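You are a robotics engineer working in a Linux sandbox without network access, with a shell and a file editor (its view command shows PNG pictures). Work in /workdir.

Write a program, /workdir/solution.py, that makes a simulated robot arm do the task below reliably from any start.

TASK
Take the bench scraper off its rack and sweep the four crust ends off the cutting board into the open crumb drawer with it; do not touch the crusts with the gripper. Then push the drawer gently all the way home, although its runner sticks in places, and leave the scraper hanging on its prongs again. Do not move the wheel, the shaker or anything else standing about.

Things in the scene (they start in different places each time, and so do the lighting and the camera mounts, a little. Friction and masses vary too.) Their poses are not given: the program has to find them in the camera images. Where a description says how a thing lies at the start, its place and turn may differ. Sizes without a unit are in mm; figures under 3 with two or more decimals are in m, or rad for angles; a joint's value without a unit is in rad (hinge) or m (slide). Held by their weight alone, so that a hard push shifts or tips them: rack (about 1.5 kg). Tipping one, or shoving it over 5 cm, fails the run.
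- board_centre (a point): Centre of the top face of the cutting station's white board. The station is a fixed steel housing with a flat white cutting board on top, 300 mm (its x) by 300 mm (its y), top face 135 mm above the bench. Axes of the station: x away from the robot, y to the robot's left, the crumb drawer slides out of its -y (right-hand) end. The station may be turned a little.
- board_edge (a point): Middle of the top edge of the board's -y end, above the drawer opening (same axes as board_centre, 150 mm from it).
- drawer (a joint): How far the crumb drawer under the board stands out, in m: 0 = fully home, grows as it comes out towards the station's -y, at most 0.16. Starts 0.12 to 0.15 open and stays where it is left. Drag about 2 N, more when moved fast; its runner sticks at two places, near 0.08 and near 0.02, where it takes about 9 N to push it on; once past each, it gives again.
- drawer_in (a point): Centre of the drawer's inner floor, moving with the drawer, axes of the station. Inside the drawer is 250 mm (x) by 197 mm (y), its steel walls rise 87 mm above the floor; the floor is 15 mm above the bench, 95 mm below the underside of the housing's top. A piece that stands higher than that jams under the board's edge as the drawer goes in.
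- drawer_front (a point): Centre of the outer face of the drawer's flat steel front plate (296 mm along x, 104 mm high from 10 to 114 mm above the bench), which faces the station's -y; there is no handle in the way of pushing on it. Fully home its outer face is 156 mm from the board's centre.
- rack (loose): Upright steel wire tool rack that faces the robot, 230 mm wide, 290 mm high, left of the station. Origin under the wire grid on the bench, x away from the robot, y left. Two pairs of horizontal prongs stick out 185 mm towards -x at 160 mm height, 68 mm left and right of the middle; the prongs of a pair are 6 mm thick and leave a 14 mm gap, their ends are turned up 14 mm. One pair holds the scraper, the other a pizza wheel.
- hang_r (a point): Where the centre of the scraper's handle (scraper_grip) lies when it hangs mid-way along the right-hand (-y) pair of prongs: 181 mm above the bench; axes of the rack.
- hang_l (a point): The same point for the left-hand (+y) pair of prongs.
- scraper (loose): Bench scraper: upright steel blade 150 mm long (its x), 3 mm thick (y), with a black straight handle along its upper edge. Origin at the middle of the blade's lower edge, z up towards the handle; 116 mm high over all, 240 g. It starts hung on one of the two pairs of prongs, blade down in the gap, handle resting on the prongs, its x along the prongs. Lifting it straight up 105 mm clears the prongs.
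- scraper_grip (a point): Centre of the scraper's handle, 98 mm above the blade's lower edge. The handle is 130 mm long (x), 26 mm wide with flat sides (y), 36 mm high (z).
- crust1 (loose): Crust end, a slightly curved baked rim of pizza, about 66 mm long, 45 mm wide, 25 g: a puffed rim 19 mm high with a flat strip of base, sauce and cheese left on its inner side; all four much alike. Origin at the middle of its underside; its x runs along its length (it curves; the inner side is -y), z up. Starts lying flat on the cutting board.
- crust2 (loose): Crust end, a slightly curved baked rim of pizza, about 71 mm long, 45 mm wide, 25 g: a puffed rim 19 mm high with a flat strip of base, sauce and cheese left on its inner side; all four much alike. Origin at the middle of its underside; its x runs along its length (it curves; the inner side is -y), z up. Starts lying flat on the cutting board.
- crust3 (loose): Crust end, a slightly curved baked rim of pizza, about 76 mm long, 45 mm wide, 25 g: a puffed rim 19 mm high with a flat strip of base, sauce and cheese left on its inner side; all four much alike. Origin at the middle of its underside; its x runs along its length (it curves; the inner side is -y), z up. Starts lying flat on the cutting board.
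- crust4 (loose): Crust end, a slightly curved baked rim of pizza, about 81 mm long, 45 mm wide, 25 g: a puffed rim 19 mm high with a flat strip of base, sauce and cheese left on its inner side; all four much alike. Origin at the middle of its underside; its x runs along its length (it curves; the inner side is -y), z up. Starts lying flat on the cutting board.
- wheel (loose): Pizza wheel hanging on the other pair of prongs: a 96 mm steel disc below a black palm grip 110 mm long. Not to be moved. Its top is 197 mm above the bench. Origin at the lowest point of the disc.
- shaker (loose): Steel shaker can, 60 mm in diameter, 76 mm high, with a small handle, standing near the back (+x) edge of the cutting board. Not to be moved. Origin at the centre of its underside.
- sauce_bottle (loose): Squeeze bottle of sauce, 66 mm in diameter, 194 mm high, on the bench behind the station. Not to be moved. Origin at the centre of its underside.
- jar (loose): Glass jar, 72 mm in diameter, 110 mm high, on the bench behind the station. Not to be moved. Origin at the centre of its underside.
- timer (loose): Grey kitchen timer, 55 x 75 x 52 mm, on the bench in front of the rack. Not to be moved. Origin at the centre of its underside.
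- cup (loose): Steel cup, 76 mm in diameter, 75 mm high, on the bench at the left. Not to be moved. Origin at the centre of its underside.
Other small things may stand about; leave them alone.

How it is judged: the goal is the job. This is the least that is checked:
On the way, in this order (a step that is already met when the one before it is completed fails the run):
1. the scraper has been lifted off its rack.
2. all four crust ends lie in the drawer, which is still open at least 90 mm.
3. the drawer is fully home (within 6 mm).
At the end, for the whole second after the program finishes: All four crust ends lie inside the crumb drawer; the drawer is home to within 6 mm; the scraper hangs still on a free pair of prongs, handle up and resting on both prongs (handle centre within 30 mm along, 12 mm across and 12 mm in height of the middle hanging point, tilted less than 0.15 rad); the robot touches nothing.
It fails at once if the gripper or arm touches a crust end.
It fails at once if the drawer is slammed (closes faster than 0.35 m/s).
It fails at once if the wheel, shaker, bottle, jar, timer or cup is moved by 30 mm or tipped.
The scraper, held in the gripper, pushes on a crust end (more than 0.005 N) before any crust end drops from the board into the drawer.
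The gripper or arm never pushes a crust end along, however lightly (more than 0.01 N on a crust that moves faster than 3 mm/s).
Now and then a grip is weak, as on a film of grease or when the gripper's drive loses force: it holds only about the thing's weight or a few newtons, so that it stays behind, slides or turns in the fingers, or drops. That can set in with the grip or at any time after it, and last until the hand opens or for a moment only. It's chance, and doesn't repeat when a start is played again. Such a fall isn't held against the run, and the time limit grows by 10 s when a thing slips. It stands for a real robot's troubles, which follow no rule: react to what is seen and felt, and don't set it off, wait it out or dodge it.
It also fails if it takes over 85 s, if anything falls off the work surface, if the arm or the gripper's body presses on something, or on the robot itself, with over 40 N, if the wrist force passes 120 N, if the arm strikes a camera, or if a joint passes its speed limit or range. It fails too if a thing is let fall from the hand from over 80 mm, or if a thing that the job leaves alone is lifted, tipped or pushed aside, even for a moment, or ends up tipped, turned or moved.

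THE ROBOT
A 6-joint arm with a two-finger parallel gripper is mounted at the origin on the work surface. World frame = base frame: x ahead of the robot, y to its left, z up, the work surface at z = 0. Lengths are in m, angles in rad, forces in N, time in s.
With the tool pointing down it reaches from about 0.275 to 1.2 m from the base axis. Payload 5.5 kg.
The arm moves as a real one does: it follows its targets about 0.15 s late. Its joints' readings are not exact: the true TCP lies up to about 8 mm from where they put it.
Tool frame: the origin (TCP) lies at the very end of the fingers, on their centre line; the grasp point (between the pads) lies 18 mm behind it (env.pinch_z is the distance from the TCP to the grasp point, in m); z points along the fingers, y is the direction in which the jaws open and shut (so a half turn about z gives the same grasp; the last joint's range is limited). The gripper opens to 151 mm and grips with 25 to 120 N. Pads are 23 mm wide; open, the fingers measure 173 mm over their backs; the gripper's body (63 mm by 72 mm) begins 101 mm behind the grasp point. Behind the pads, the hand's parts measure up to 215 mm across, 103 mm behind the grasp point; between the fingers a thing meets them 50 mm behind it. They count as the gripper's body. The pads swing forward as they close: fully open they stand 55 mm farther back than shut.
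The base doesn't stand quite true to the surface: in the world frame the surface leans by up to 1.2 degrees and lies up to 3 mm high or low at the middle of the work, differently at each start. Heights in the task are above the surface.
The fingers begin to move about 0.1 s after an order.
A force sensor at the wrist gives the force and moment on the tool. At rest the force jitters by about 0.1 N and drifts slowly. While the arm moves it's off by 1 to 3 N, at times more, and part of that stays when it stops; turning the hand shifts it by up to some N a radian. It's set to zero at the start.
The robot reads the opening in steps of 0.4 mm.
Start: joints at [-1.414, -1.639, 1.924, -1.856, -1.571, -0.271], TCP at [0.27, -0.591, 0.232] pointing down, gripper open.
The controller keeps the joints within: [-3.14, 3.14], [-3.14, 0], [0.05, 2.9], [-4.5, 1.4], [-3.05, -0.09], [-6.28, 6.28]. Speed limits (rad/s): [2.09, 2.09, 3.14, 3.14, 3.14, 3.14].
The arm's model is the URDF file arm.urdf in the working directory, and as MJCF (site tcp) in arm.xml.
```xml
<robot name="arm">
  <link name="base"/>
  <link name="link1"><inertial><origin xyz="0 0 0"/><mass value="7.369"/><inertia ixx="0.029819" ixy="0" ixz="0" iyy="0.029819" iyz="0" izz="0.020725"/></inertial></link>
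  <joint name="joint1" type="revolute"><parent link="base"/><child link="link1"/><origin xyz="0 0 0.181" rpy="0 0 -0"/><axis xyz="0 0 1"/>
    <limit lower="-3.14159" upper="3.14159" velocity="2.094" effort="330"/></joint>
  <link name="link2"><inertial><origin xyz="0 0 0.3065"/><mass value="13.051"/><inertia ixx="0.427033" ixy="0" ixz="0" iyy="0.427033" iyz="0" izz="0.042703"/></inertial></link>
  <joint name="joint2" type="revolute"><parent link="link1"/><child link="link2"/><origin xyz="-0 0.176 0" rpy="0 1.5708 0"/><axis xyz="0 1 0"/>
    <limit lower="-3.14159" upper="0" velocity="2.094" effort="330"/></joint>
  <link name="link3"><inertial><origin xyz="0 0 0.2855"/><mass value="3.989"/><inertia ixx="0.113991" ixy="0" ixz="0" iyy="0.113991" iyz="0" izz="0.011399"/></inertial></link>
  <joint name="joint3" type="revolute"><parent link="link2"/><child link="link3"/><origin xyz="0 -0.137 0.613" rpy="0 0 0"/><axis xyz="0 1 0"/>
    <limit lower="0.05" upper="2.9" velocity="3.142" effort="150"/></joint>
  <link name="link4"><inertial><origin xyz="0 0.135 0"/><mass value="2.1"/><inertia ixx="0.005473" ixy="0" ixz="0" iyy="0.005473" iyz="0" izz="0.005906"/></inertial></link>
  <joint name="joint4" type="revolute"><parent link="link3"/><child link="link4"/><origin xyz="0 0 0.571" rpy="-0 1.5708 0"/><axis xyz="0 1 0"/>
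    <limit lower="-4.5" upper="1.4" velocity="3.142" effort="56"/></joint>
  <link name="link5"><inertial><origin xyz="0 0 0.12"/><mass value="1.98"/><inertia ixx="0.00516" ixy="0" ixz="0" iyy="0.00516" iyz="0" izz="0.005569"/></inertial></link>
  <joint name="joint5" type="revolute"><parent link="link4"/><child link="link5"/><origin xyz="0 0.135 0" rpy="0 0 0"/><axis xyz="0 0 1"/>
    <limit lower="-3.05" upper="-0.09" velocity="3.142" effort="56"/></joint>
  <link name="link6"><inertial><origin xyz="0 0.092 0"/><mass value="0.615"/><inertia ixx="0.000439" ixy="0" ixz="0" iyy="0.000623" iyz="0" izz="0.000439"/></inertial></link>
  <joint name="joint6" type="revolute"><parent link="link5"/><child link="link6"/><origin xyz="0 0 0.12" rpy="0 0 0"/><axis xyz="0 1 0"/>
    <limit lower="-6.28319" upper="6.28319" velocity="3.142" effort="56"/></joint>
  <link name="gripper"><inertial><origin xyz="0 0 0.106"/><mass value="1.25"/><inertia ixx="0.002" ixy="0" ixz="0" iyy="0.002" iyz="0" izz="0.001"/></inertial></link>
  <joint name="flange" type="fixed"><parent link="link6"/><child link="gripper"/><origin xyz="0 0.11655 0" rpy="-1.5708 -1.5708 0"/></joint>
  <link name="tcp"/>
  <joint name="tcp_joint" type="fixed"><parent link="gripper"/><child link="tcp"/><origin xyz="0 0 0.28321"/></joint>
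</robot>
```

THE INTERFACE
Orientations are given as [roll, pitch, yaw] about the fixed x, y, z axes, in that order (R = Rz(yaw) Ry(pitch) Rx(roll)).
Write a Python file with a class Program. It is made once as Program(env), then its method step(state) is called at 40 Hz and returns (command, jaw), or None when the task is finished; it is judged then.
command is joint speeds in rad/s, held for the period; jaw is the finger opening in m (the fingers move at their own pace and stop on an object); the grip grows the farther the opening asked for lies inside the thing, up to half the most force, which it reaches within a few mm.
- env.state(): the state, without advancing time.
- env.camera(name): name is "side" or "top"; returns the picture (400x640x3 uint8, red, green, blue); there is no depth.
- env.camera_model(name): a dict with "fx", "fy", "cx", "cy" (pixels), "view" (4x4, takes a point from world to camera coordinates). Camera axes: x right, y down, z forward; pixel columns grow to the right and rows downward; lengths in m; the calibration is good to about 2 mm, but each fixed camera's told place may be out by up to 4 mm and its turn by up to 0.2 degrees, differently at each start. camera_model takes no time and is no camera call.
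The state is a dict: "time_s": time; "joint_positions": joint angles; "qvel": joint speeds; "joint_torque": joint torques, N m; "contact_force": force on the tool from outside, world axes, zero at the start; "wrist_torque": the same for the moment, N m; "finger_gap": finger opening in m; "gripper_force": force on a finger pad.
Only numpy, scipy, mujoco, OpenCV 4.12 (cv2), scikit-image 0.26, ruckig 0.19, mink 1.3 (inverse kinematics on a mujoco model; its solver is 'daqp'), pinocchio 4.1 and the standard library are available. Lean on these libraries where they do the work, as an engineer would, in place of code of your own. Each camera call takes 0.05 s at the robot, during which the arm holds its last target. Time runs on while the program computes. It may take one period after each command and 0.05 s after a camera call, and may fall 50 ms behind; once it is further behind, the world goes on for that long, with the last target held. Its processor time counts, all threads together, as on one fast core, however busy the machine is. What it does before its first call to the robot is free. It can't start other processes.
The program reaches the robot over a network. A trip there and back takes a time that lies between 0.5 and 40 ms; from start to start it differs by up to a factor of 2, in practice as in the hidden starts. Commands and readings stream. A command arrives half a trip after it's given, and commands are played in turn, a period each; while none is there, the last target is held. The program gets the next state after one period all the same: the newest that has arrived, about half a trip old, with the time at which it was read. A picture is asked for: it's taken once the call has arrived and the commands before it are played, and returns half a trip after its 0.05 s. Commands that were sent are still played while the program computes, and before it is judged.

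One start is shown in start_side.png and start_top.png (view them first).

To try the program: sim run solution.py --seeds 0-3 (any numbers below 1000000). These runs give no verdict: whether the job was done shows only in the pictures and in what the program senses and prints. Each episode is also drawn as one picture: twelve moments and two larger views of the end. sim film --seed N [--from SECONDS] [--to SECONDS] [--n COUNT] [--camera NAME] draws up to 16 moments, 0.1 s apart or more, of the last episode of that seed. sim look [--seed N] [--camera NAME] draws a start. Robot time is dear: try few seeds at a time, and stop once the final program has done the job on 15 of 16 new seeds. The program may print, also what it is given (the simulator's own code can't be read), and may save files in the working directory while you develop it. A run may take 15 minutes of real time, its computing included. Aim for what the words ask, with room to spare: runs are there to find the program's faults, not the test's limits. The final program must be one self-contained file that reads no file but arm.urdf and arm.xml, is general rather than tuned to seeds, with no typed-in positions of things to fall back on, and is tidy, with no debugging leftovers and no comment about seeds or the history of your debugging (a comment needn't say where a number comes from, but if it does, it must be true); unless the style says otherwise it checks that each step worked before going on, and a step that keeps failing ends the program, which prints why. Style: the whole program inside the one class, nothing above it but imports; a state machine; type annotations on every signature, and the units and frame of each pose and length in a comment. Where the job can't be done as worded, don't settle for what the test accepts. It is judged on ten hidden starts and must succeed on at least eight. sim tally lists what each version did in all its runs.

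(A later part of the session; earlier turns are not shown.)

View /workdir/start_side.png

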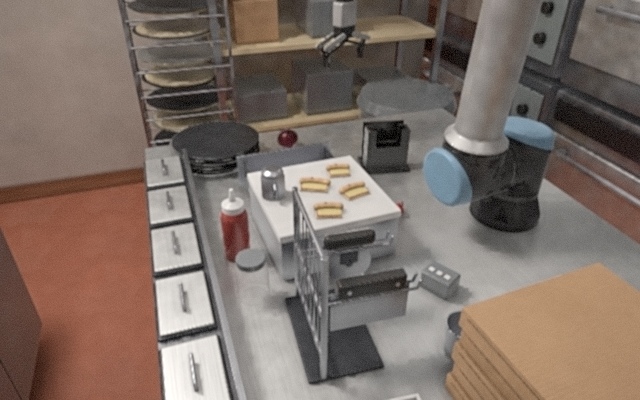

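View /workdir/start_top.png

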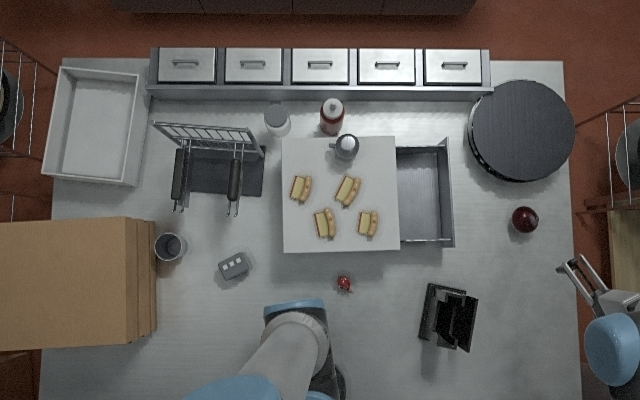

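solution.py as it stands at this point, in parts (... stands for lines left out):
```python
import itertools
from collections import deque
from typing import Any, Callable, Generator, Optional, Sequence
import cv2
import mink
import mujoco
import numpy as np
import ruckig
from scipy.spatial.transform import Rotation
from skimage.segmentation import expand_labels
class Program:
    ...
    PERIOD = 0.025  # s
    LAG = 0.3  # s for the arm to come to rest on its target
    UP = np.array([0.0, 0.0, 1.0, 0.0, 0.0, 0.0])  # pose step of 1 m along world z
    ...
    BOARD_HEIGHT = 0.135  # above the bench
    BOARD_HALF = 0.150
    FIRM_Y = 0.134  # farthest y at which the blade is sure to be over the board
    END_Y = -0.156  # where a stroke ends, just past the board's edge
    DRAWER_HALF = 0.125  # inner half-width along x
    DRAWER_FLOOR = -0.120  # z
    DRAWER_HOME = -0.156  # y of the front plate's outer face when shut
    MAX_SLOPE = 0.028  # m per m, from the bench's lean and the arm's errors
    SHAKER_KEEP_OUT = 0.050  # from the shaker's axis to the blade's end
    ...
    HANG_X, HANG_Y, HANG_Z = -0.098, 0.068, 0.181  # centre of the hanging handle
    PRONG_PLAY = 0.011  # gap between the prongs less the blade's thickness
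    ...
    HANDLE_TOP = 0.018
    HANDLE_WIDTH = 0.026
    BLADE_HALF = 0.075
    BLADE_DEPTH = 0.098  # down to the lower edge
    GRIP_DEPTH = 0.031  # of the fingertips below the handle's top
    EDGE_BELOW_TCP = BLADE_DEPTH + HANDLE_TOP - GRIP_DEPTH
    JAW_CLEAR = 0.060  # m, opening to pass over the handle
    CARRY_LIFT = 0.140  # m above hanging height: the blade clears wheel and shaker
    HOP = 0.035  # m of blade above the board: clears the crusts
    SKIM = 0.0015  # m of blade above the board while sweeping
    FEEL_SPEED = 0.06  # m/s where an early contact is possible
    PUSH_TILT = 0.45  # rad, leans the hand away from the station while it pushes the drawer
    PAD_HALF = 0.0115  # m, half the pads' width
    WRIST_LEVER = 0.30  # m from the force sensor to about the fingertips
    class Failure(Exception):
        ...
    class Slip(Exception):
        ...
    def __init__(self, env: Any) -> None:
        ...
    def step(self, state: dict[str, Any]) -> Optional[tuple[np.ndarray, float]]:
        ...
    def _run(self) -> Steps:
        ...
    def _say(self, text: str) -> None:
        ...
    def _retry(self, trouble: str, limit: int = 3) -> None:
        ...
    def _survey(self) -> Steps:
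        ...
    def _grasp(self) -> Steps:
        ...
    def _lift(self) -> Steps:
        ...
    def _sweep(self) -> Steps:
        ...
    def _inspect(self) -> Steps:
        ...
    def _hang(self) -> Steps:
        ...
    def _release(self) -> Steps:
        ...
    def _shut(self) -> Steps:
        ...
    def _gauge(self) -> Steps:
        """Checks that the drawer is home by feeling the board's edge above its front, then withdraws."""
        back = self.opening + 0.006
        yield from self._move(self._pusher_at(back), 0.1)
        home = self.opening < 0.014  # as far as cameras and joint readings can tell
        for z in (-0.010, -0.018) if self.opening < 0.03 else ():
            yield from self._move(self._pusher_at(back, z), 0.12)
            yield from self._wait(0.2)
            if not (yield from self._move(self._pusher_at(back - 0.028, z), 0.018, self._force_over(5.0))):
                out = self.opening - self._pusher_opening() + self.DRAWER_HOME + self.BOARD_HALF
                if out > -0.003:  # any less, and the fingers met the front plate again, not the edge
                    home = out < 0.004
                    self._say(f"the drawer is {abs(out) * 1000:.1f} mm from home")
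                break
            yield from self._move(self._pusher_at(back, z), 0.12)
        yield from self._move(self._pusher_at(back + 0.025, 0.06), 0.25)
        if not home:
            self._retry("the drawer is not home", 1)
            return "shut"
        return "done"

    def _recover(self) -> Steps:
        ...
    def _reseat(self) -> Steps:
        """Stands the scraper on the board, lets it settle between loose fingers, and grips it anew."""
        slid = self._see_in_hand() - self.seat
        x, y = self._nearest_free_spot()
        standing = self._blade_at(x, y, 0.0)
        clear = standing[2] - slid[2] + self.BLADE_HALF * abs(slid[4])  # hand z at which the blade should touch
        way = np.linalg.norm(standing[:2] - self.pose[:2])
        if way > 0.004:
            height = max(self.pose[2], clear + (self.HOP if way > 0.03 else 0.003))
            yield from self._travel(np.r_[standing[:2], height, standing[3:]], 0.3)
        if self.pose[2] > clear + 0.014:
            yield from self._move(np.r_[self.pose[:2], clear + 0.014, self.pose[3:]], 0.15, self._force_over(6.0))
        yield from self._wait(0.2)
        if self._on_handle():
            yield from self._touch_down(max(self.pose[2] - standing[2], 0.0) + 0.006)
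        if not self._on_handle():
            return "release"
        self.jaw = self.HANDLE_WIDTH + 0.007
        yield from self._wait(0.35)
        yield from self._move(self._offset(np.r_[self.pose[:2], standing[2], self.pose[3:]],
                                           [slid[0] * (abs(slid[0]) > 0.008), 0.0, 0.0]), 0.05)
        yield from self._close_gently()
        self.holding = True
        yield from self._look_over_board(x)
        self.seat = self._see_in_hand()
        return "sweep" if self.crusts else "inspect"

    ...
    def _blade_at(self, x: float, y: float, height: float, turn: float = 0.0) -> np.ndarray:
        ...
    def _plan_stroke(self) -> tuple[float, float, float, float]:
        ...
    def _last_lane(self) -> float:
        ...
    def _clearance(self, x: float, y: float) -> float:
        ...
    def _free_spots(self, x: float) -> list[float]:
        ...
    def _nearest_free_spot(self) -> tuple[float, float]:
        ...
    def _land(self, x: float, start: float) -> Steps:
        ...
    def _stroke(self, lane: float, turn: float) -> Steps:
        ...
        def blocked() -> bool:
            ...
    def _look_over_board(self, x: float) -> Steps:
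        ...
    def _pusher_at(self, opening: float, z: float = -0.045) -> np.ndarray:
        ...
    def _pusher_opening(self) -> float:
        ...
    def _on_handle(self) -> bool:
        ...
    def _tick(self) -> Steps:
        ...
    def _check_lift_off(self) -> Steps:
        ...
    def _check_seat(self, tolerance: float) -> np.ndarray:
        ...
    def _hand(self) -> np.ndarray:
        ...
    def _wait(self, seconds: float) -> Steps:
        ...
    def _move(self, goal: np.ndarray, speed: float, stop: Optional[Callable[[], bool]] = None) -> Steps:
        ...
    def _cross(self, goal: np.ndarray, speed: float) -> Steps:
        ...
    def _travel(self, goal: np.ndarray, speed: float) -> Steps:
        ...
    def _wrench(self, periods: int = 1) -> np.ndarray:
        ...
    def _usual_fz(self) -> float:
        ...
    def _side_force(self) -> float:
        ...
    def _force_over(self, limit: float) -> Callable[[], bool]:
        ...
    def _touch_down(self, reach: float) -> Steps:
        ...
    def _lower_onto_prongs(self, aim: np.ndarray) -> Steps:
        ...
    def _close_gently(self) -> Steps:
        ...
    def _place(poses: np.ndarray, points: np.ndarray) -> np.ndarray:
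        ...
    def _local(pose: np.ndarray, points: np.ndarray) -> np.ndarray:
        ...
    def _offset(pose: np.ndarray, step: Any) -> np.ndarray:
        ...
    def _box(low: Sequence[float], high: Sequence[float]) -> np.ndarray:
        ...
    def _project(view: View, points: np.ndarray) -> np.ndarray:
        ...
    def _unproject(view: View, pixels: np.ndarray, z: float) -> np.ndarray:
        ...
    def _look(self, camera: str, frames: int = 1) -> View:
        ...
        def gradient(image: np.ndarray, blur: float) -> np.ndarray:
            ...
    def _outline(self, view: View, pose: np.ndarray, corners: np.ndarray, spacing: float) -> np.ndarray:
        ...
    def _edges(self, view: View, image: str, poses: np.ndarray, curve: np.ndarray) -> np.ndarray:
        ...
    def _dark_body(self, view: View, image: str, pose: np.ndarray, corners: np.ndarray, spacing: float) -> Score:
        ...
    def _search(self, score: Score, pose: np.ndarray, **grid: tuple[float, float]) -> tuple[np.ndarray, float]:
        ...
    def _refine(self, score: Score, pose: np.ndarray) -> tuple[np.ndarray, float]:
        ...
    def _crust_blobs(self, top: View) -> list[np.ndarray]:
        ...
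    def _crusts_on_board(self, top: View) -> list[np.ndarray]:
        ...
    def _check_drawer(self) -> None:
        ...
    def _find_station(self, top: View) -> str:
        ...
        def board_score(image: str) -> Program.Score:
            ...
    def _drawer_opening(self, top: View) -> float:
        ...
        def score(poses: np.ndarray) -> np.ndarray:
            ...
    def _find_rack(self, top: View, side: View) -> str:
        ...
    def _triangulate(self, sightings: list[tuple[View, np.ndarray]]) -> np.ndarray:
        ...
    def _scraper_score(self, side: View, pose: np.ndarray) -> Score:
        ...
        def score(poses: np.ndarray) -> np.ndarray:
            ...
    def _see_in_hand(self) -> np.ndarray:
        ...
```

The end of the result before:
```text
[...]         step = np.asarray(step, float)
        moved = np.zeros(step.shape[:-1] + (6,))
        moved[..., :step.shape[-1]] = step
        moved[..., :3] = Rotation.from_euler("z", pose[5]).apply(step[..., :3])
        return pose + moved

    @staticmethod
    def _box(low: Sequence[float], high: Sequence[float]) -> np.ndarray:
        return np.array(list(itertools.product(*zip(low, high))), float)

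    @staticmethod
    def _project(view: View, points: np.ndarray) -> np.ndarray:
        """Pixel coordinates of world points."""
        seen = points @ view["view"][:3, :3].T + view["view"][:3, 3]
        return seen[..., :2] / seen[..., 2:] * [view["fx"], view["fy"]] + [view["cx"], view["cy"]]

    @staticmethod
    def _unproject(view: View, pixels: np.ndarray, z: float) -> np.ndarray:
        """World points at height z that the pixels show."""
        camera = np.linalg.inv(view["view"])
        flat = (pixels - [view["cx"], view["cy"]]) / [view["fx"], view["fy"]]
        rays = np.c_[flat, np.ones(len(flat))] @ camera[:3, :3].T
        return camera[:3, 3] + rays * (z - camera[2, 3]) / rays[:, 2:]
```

```bash
cd /workdir; python - <<'E'
s=open('solution.py').read()
a='''            yield from self._move(np.r_[self.pose[:2], clear + 0.014, self.pose[3:]], 0.15, self._force_over(6.0))
'''
assert a in s
s=s.replace(a,a.replace("0.15,","0.08,"))
a='''        for z in (-0.010, -0.018) if self.opening < 0.03 else ():
'''
s=s.replace(a,'''        heights = (-0.010, -0.018) if self.opening < 0.03 else ()  # station z; the second if the first misses
        for z in heights:
''')
open('solution.py','w').write(s)
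E
sed -n '/ vision$/,$p' solution.py; awk 'length>120' solution.py; md5sum solution.py; sim run solution.py --seeds 100-107 | grep -v -E ' s  (survey|grasp|lift|inspect|hang|release|shut|gauge)$|printed'
```

```text
    # ------------------------------------------------------------------ vision

    def _look(self, camera: str, frames: int = 1) -> View:
        """Camera model with gradient images of log brightness and of yellowness."""
        rgb = np.mean([self.env.camera(camera) for _ in range(frames)], axis=0, dtype=np.float32)
        log = np.log(rgb + 8.0)
        grey = (log[..., 0] + log[..., 1] + log[..., 2]) / 3
        yellow = (log[..., 0] + log[..., 1]) / 2 - log[..., 2]

        def gradient(image: np.ndarray, blur: float) -> np.ndarray:
            image = cv2.GaussianBlur(image, (0, 0), blur)
            return cv2.merge([cv2.Sobel(image, -1, *axis, scale=0.31 * blur) for axis in ((1, 0), (0, 1))])

        return dict(self.env.camera_model(camera), log=log, yellow=yellow, fine=gradient(grey, 0.8),
                    coarse=gradient(grey, 2.0), tint=gradient(yellow, 1.5))

    def _outline(self, view: View, pose: np.ndarray, corners: np.ndarray, spacing: float) -> np.ndarray:
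        """Points, in a convex body's own frame, along its silhouette when it stands at `pose`."""
        pixels = self._project(view, self._place(pose, corners)[0]).astype(np.float32)
        ring = corners[cv2.convexHull(pixels, returnPoints=False).ravel()]
        ring = np.vstack([ring, ring[:1]])
        run = np.r_[0.0, np.cumsum(np.linalg.norm(np.diff(ring, axis=0), axis=1))]
        return np.column_stack([np.interp(np.arange(0.0, run[-1], spacing), run, axis) for axis in ring.T])

    def _edges(self, view: View, image: str, poses: np.ndarray, curve: np.ndarray) -> np.ndarray:
        """Gradient across a curve (poses x points); for an outline, positive if it is darker inside."""
        pixels = self._project(view, self._place(poses, curve)).astype(np.float32)
        along = np.gradient(pixels, axis=1)
        across = cv2.remap(view[image], pixels, None, cv2.INTER_LINEAR)
        return (across[..., 0] * along[..., 1] - across[..., 1] * along[..., 0]) / np.hypot(
            along[..., 0], along[..., 1] + 1e-6)

    def _dark_body(self, view: View, image: str, pose: np.ndarray, corners: np.ndarray, spacing: float) -> Score:
        """Score (-1 to 1) for poses near `pose` of a convex body darker than its surroundings."""
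        ring = self._outline(view, pose, corners, spacing)
        return lambda poses: np.tanh(self._edges(view, image, poses, ring) / 0.25).mean(axis=1)

    def _search(self, score: Score, pose: np.ndarray, **grid: tuple[float, float]) -> tuple[np.ndarray, float]:
        """Best pose, and its score, on a grid about `pose`; each axis is given as (reach, step)."""
        axes = [grid.get(name, (0.0, 1.0)) for name in ("x", "y", "z", "roll", "pitch", "yaw")]
        ticks = [np.arange(-round(reach / step), round(reach / step) + 1) * step for reach, step in axes]
        poses = self._offset(pose, np.stack(np.meshgrid(*ticks), axis=-1).reshape(-1, 6))
        scores = np.concatenate([score(poses[i:i + 1000]) for i in range(0, len(poses), 1000)])
        return poses[scores.argmax()], float(scores.max())

    def _refine(self, score: Score, pose: np.ndarray) -> tuple[np.ndarray, float]:
        pose, _ = self._search(score, pose, x=(0.006, 0.002), y=(0.006, 0.002), yaw=(0.036, 0.012))
        return self._search(score, pose, x=(0.002, 0.0007), y=(0.002, 0.0007), yaw=(0.012, 0.004))

    def _crust_blobs(self, top: View) -> list[np.ndarray]:
        """Pixels of each patch of dough and cheese colour that is not larger than all crusts together."""
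        red_green = top["log"][..., 0] - top["log"][..., 1]
        yellow = top["yellow"] - np.median(top["yellow"][::4, ::4])
        cores = ((yellow > 0.2) & (red_green < 0.45)).astype(np.uint8)
        cores = cv2.morphologyEx(cores, cv2.MORPH_CLOSE, np.ones((3, 3), np.uint8))
        cores = cv2.morphologyEx(cores, cv2.MORPH_OPEN, np.ones((3, 3), np.uint8))
        count, labels, stats, _ = cv2.connectedComponentsWithStats(cores)
        areas = stats[:, cv2.CC_STAT_AREA]
        cheese = np.bincount(labels[(yellow > 0.21) & (red_green < 0.15)], minlength=count)
        labels = expand_labels(labels, 3) * (yellow > 0.12)
        return [np.argwhere(labels == i)[:, ::-1] for i in range(1, count)
                if 60 < areas[i] < 2200 and cheese[i] > 0.15 * areas[i]]

    def _crusts_on_board(self, top: View) -> list[np.ndarray]:
        """Station x, y of the points of each crust (or cluster of them) that lies on the board."""
        crusts = []
        for blob in self._crust_blobs(top):
            points = self._local(self.board, self._unproject(top, blob, self.BOARD_HEIGHT + 0.008))[:, :2]
            if np.sum(np.abs(points).max(axis=1) < self.BOARD_HALF - 0.005) > 90:
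                crusts.append(points[points[:, 1] > -self.BOARD_HALF])
        return crusts

    def _check_drawer(self) -> None:
        """Looks whether crusts are left on the board or lie on the bench beside the station."""
        top = self._look("top", 2)
        self.crusts = self._crusts_on_board(top)
        self.swept = not self.crusts
        for blob in self._crust_blobs(top):
            x, y, _ = self._local(self.board, self._unproject(top, blob, 0.02)).mean(axis=0)
            near = abs(x) < 0.25 and -0.4 < y < 0.2
            outside = abs(x) > self.DRAWER_HALF + 0.01 or y < self.DRAWER_HOME - self.opening - 0.01
            self.spilt |= bool(self.swept and len(blob) > 200 and near and outside)

    def _find_station(self, top: View) -> str:
        """Locates board, crusts, shaker and drawer. Returns what went wrong, or an empty string."""
        blobs = self._crust_blobs(top)
        if not blobs:
            return "no crusts are seen"
        centres = self._unproject(top, np.array([blob.mean(axis=0) for blob in blobs]), self.BOARD_HEIGHT)
        near = np.linalg.norm(centres[:, None] - centres, axis=2) < 0.22
        group = near[np.argmax(near @ [min(len(blob), 500) for blob in blobs])]
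        guess = np.r_[centres[group].mean(axis=0), 0.0, 0.0, 0.0]
        half = self.BOARD_HALF
        rim = self._outline(top, guess, self._box((-half, -half, 0), (half, half, 0)), 0.014)

        def board_score(image: str) -> Program.Score:
            return lambda poses: (np.tanh(np.abs(self._edges(top, image, poses, rim)) / 0.08)
                                  - np.tanh(self._edges(top, "tint", poses, rim) / 0.03)).mean(axis=1) / 2

        guess, _ = self._search(board_score("coarse"), guess, x=(0.08, 0.008), y=(0.07, 0.008), yaw=(0.24, 0.04))
        self.board, quality = self._refine(board_score("fine"), guess)
        self.crusts = self._crusts_on_board(top)
        if quality < 0.35 or not self.crusts:
            return "the board is not found"

        circle = np.exp(1j * np.linspace(0.0, 2 * np.pi, 24, endpoint=False))
        can = np.vstack([np.c_[r * circle.real, r * circle.imag, np.full(24, z)]
                         for r, z in ((0.029, 0.0), (0.029, 0.06), (0.02, 0.076))])
        guess = self._offset(self.board, [half - 0.045, 0.0, 0.0])
        shaker, quality = self._search(self._dark_body(top, "fine", guess, can, 0.005), guess,
                                       x=(0.03, 0.002), y=(0.13, 0.002))
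        self.shaker = self._local(self.board, shaker[:3])[:2]
        if quality < 0.2:
            return "the shaker is not found"

        self.opening = self._drawer_opening(top)
        return "" if self.opening > 0.1 else "the drawer is not open far enough"

    def _drawer_opening(self, top: View) -> float:
        """How far the drawer stands out (m), from the top of its front plate and the crease at its floor."""
        x = np.linspace(-0.12, 0.12, 30)
        lines = [np.c_[x, np.full_like(x, y), np.full_like(x, z)]
                 for y, z in ((self.DRAWER_HOME, -0.021), (self.DRAWER_HOME + 0.006, self.DRAWER_FLOOR))]

        def score(poses: np.ndarray) -> np.ndarray:
            return sum(np.tanh(np.abs(self._edges(top, "fine", poses, line).mean(axis=1)) / 0.15) for line in lines)

        front, _ = self._search(score, self._offset(self.board, [0.0, -0.125, 0.0]), y=(0.035, 0.001))
        return float(-self._local(self.board, front[:3])[1])

    def _find_rack(self, top: View, side: View) -> str:
        """Locates the rack and the scraper on it. Returns what went wrong, or an empty string."""
        foot = self._box((-0.120, -0.115, 0.0), (0.030, 0.115, 0.006))  # the rack's dark foot plate
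        guess = np.r_[self.board[0] + 0.1, self.board[1] + 0.38, np.zeros(4)]  # middle of the space left of the station
        coarse = self._dark_body(top, "coarse", guess, foot, 0.014)
        guess, _ = self._search(coarse, guess, x=(0.14, 0.01), y=(0.14, 0.01), yaw=(0.3, 0.06))
        guess, _ = self._search(coarse, guess, x=(0.012, 0.004), y=(0.012, 0.004), yaw=(0.06, 0.02))
        in_top, top_quality = self._refine(self._dark_body(top, "fine", guess, foot, 0.008), guess)
        guess, _ = self._search(self._dark_body(side, "coarse", in_top, foot, 0.012), in_top,
                                x=(0.02, 0.004), y=(0.02, 0.004))
        in_side, side_quality = self._refine(self._dark_body(side, "fine", guess, foot, 0.008), guess)
        if top_quality < 0.4 or side_quality < 0.2:
            return "the rack is not found"
        in_top[5] = in_side[5] = (2 * in_top[5] + in_side[5]) / 3

        # The wheel is told from the scraper by the black fork below its grip.
        fork = self._box((-0.019, -0.004, -0.062), (0.019, 0.004, -0.036))
        hangs = [[self.HANG_X, sign * self.HANG_Y, self.HANG_Z] for sign in (-1, 1)]
        forks = []
        for hang in hangs:
            guess = self._offset(in_side, hang)
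            forks.append(self._search(self._dark_body(side, "fine", guess, fork, 0.003), guess,
                                      x=(0.014, 0.002), z=(0.008, 0.002))[1])
        if abs(forks[0] - forks[1]) < 0.08:
            return "the scraper cannot be told from the wheel"
        hang = hangs[int(np.argmin(forks))]
        in_top, in_side = self._offset(in_top, hang), self._offset(in_side, hang)
        seen, quality = self._search(self._scraper_score(side, in_side), in_side, x=(0.02, 0.001), z=(0.008, 0.001))
        if quality < 0.25:
            return "the scraper is not found"
        self.hang_score, self.along = quality, self._local(in_side, seen[:3])[0]
        self.hang = np.r_[in_side[:2], seen[2], in_side[3:]]
        self.grip = self._triangulate([(top, in_top), (side, in_side)]) + (self.HANDLE_TOP - self.GRIP_DEPTH) * self.UP
        return ""

    def _triangulate(self, sightings: list[tuple[View, np.ndarray]]) -> np.ndarray:
        """Pose nearest to the cameras' sight lines through their own estimates, held loosely to its height."""
        pose = sightings[0][1]
        rows, values = [0.6 * self.UP[None, :3]], [0.6 * pose[2:3]]
        for view, seen in sightings:
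            ray = seen[:3] - np.linalg.inv(view["view"])[:3, 3]
            rows.append(np.eye(3) - np.outer(ray, ray) / (ray @ ray))
            values.append(rows[-1] @ seen[:3])
        return np.r_[np.linalg.lstsq(np.vstack(rows), np.concatenate(values), rcond=None)[0], pose[3:]]

    def _scraper_score(self, side: View, pose: np.ndarray) -> Score:
        """Score for poses of the scraper near `pose`: dark handle, two bright rivets, the blade's edges."""
        handle = self._dark_body(side, "fine", pose, self._box((-0.063, -0.011, -0.015), (0.063, 0.011, 0.015)), 0.006)
        rivet = self._box((-0.003, self.HANDLE_WIDTH / 2, -0.003), (0.003, self.HANDLE_WIDTH / 2, 0.003))
        rivets = [self._dark_body(side, "fine", pose, rivet + [x, 0.0, 0.0], 0.003) for x in (-0.0455, 0.0455)]
        a, b = self.BLADE_HALF, self.BLADE_DEPTH
        blade = np.vstack([np.linspace((-a, 0, -0.03), (-a, 0, -b), 9, endpoint=False),
                           np.linspace((-a, 0, -b), (a, 0, -b), 19, endpoint=False),
                           np.linspace((a, 0, -b), (a, 0, -0.03), 10)])

        def score(poses: np.ndarray) -> np.ndarray:
            edges = np.tanh(np.abs(self._edges(side, "fine", poses, blade)) / 0.15).mean(axis=1)
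            return (handle(poses) + edges - (rivets[0](poses) + rivets[1](poses)) / 2) / 3

        return score

    def _see_in_hand(self) -> np.ndarray:
        """Pose of the scraper in the hand's frame from the side camera; the last known one if it is unclear."""
        side, hand = self._look("side"), self._hand()
        guess = self._offset(hand, self.seat[:3])
        score = self._scraper_score(side, guess)
        guess, _ = self._search(score, guess, x=(0.021, 0.003), z=(0.030, 0.003), pitch=(0.35, 0.05))
        seen, quality = self._search(score, guess, x=(0.003, 0.001), z=(0.003, 0.001), pitch=(0.04, 0.01))
        return np.r_[self._local(hand, seen[:3]), seen[3:] - hand[3:]] if quality > 0.4 else self.seat
779ddf940fa27bd3d296c3544922f1b5  solution.py
seed 100: ran (56.83 s, 0.49 s of it while the program computed)
  peaks (forces smoothed over 0.04 s; joint_speed as a share of its limit): {'wrist_N': 25.6, 'joint_speed': 0.73}
     11.7 s  sweep
     24.6 s  sweep
     54.9 s  the drawer is 0.1 mm from home
     55.5 s  done
seed 101: ran (75.26 s, 0.57 s of it while the program computed)
  peaks (forces smoothed over 0.04 s; joint_speed as a share of its limit): {'wrist_N': 17.37, 'joint_speed': 0.73}
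     12.1 s  sweep
     23.9 s  sweep
     34.0 s  sweep
     43.9 s  sweep
     53.9 s  sweep
     63.8 s  sweep
     73.8 s  sweep
     73.8 s  giving up in 'sweep': crusts are still on the board after six strokes
seed 102: ran (55.22 s, 0.44 s of it while the program computed)
  peaks (forces smoothed over 0.04 s; joint_speed as a share of its limit): {'wrist_N': 26.72, 'joint_speed': 0.68}
     11.5 s  sweep
     23.8 s  sweep
     53.3 s  the drawer is 0.6 mm from home
     53.9 s  done
seed 103: ran (54.85 s, 0.54 s of it while the program computed)
  peaks (forces smoothed over 0.04 s; joint_speed as a share of its limit): {'wrist_N': 26.67, 'joint_speed': 0.69}
     11.5 s  sweep
     24.2 s  sweep
     52.9 s  the drawer is 0.3 mm from home
     53.5 s  done
seed 104: ran (55.96 s, 0.37 s of it while the program computed)
  peaks (forces smoothed over 0.04 s; joint_speed as a share of its limit): {'wrist_N': 26.77, 'joint_speed': 0.72}
     11.5 s  sweep
     24.1 s  sweep
     54.0 s  the drawer is 0.6 mm from home
     54.6 s  done
seed 105: ran (54.24 s, 0.5 s of it while the program computed)
  peaks (forces smoothed over 0.04 s; joint_speed as a share of its limit): {'wrist_N': 29.18, 'joint_speed': 0.67}
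     11.3 s  sweep
     23.4 s  sweep
     52.3 s  the drawer is 0.2 mm from home
     52.9 s  done
seed 106: ran (56.57 s, 0.44 s of it while the program computed)
  peaks (forces smoothed over 0.04 s; joint_speed as a share of its limit): {'wrist_N': 25.43, 'joint_speed': 0.71}
     11.9 s  sweep
     25.1 s  sweep
     54.6 s  the drawer is 0.6 mm from home
     55.3 s  done
seed 107: ran (57.37 s, 0.42 s of it while the program computed)
  peaks (forces smoothed over 0.04 s; joint_speed as a share of its limit): {'wrist_N': 26.07, 'joint_speed': 0.73}
     11.7 s  sweep
     24.6 s  sweep
     55.4 s  the drawer is 0.0 mm from home
     56.1 s  done
seed 100 drawn, picture: /workdir/pics/film_45_100.png
seed 101 drawn, picture: /workdir/pics/film_45_101.png
seed 102 drawn, picture: /workdir/pics/film_45_102.png
seed 103 drawn, picture: /workdir/pics/film_45_103.png
seed 104 drawn, picture: /workdir/pics/film_45_104.png
seed 105 drawn, picture: /workdir/pics/film_45_105.png
seed 106 drawn, picture: /workdir/pics/film_45_106.png
seed 107 drawn, picture: /workdir/pics/film_45_107.png
8 run
```

View /workdir/pics/film_45_101.png

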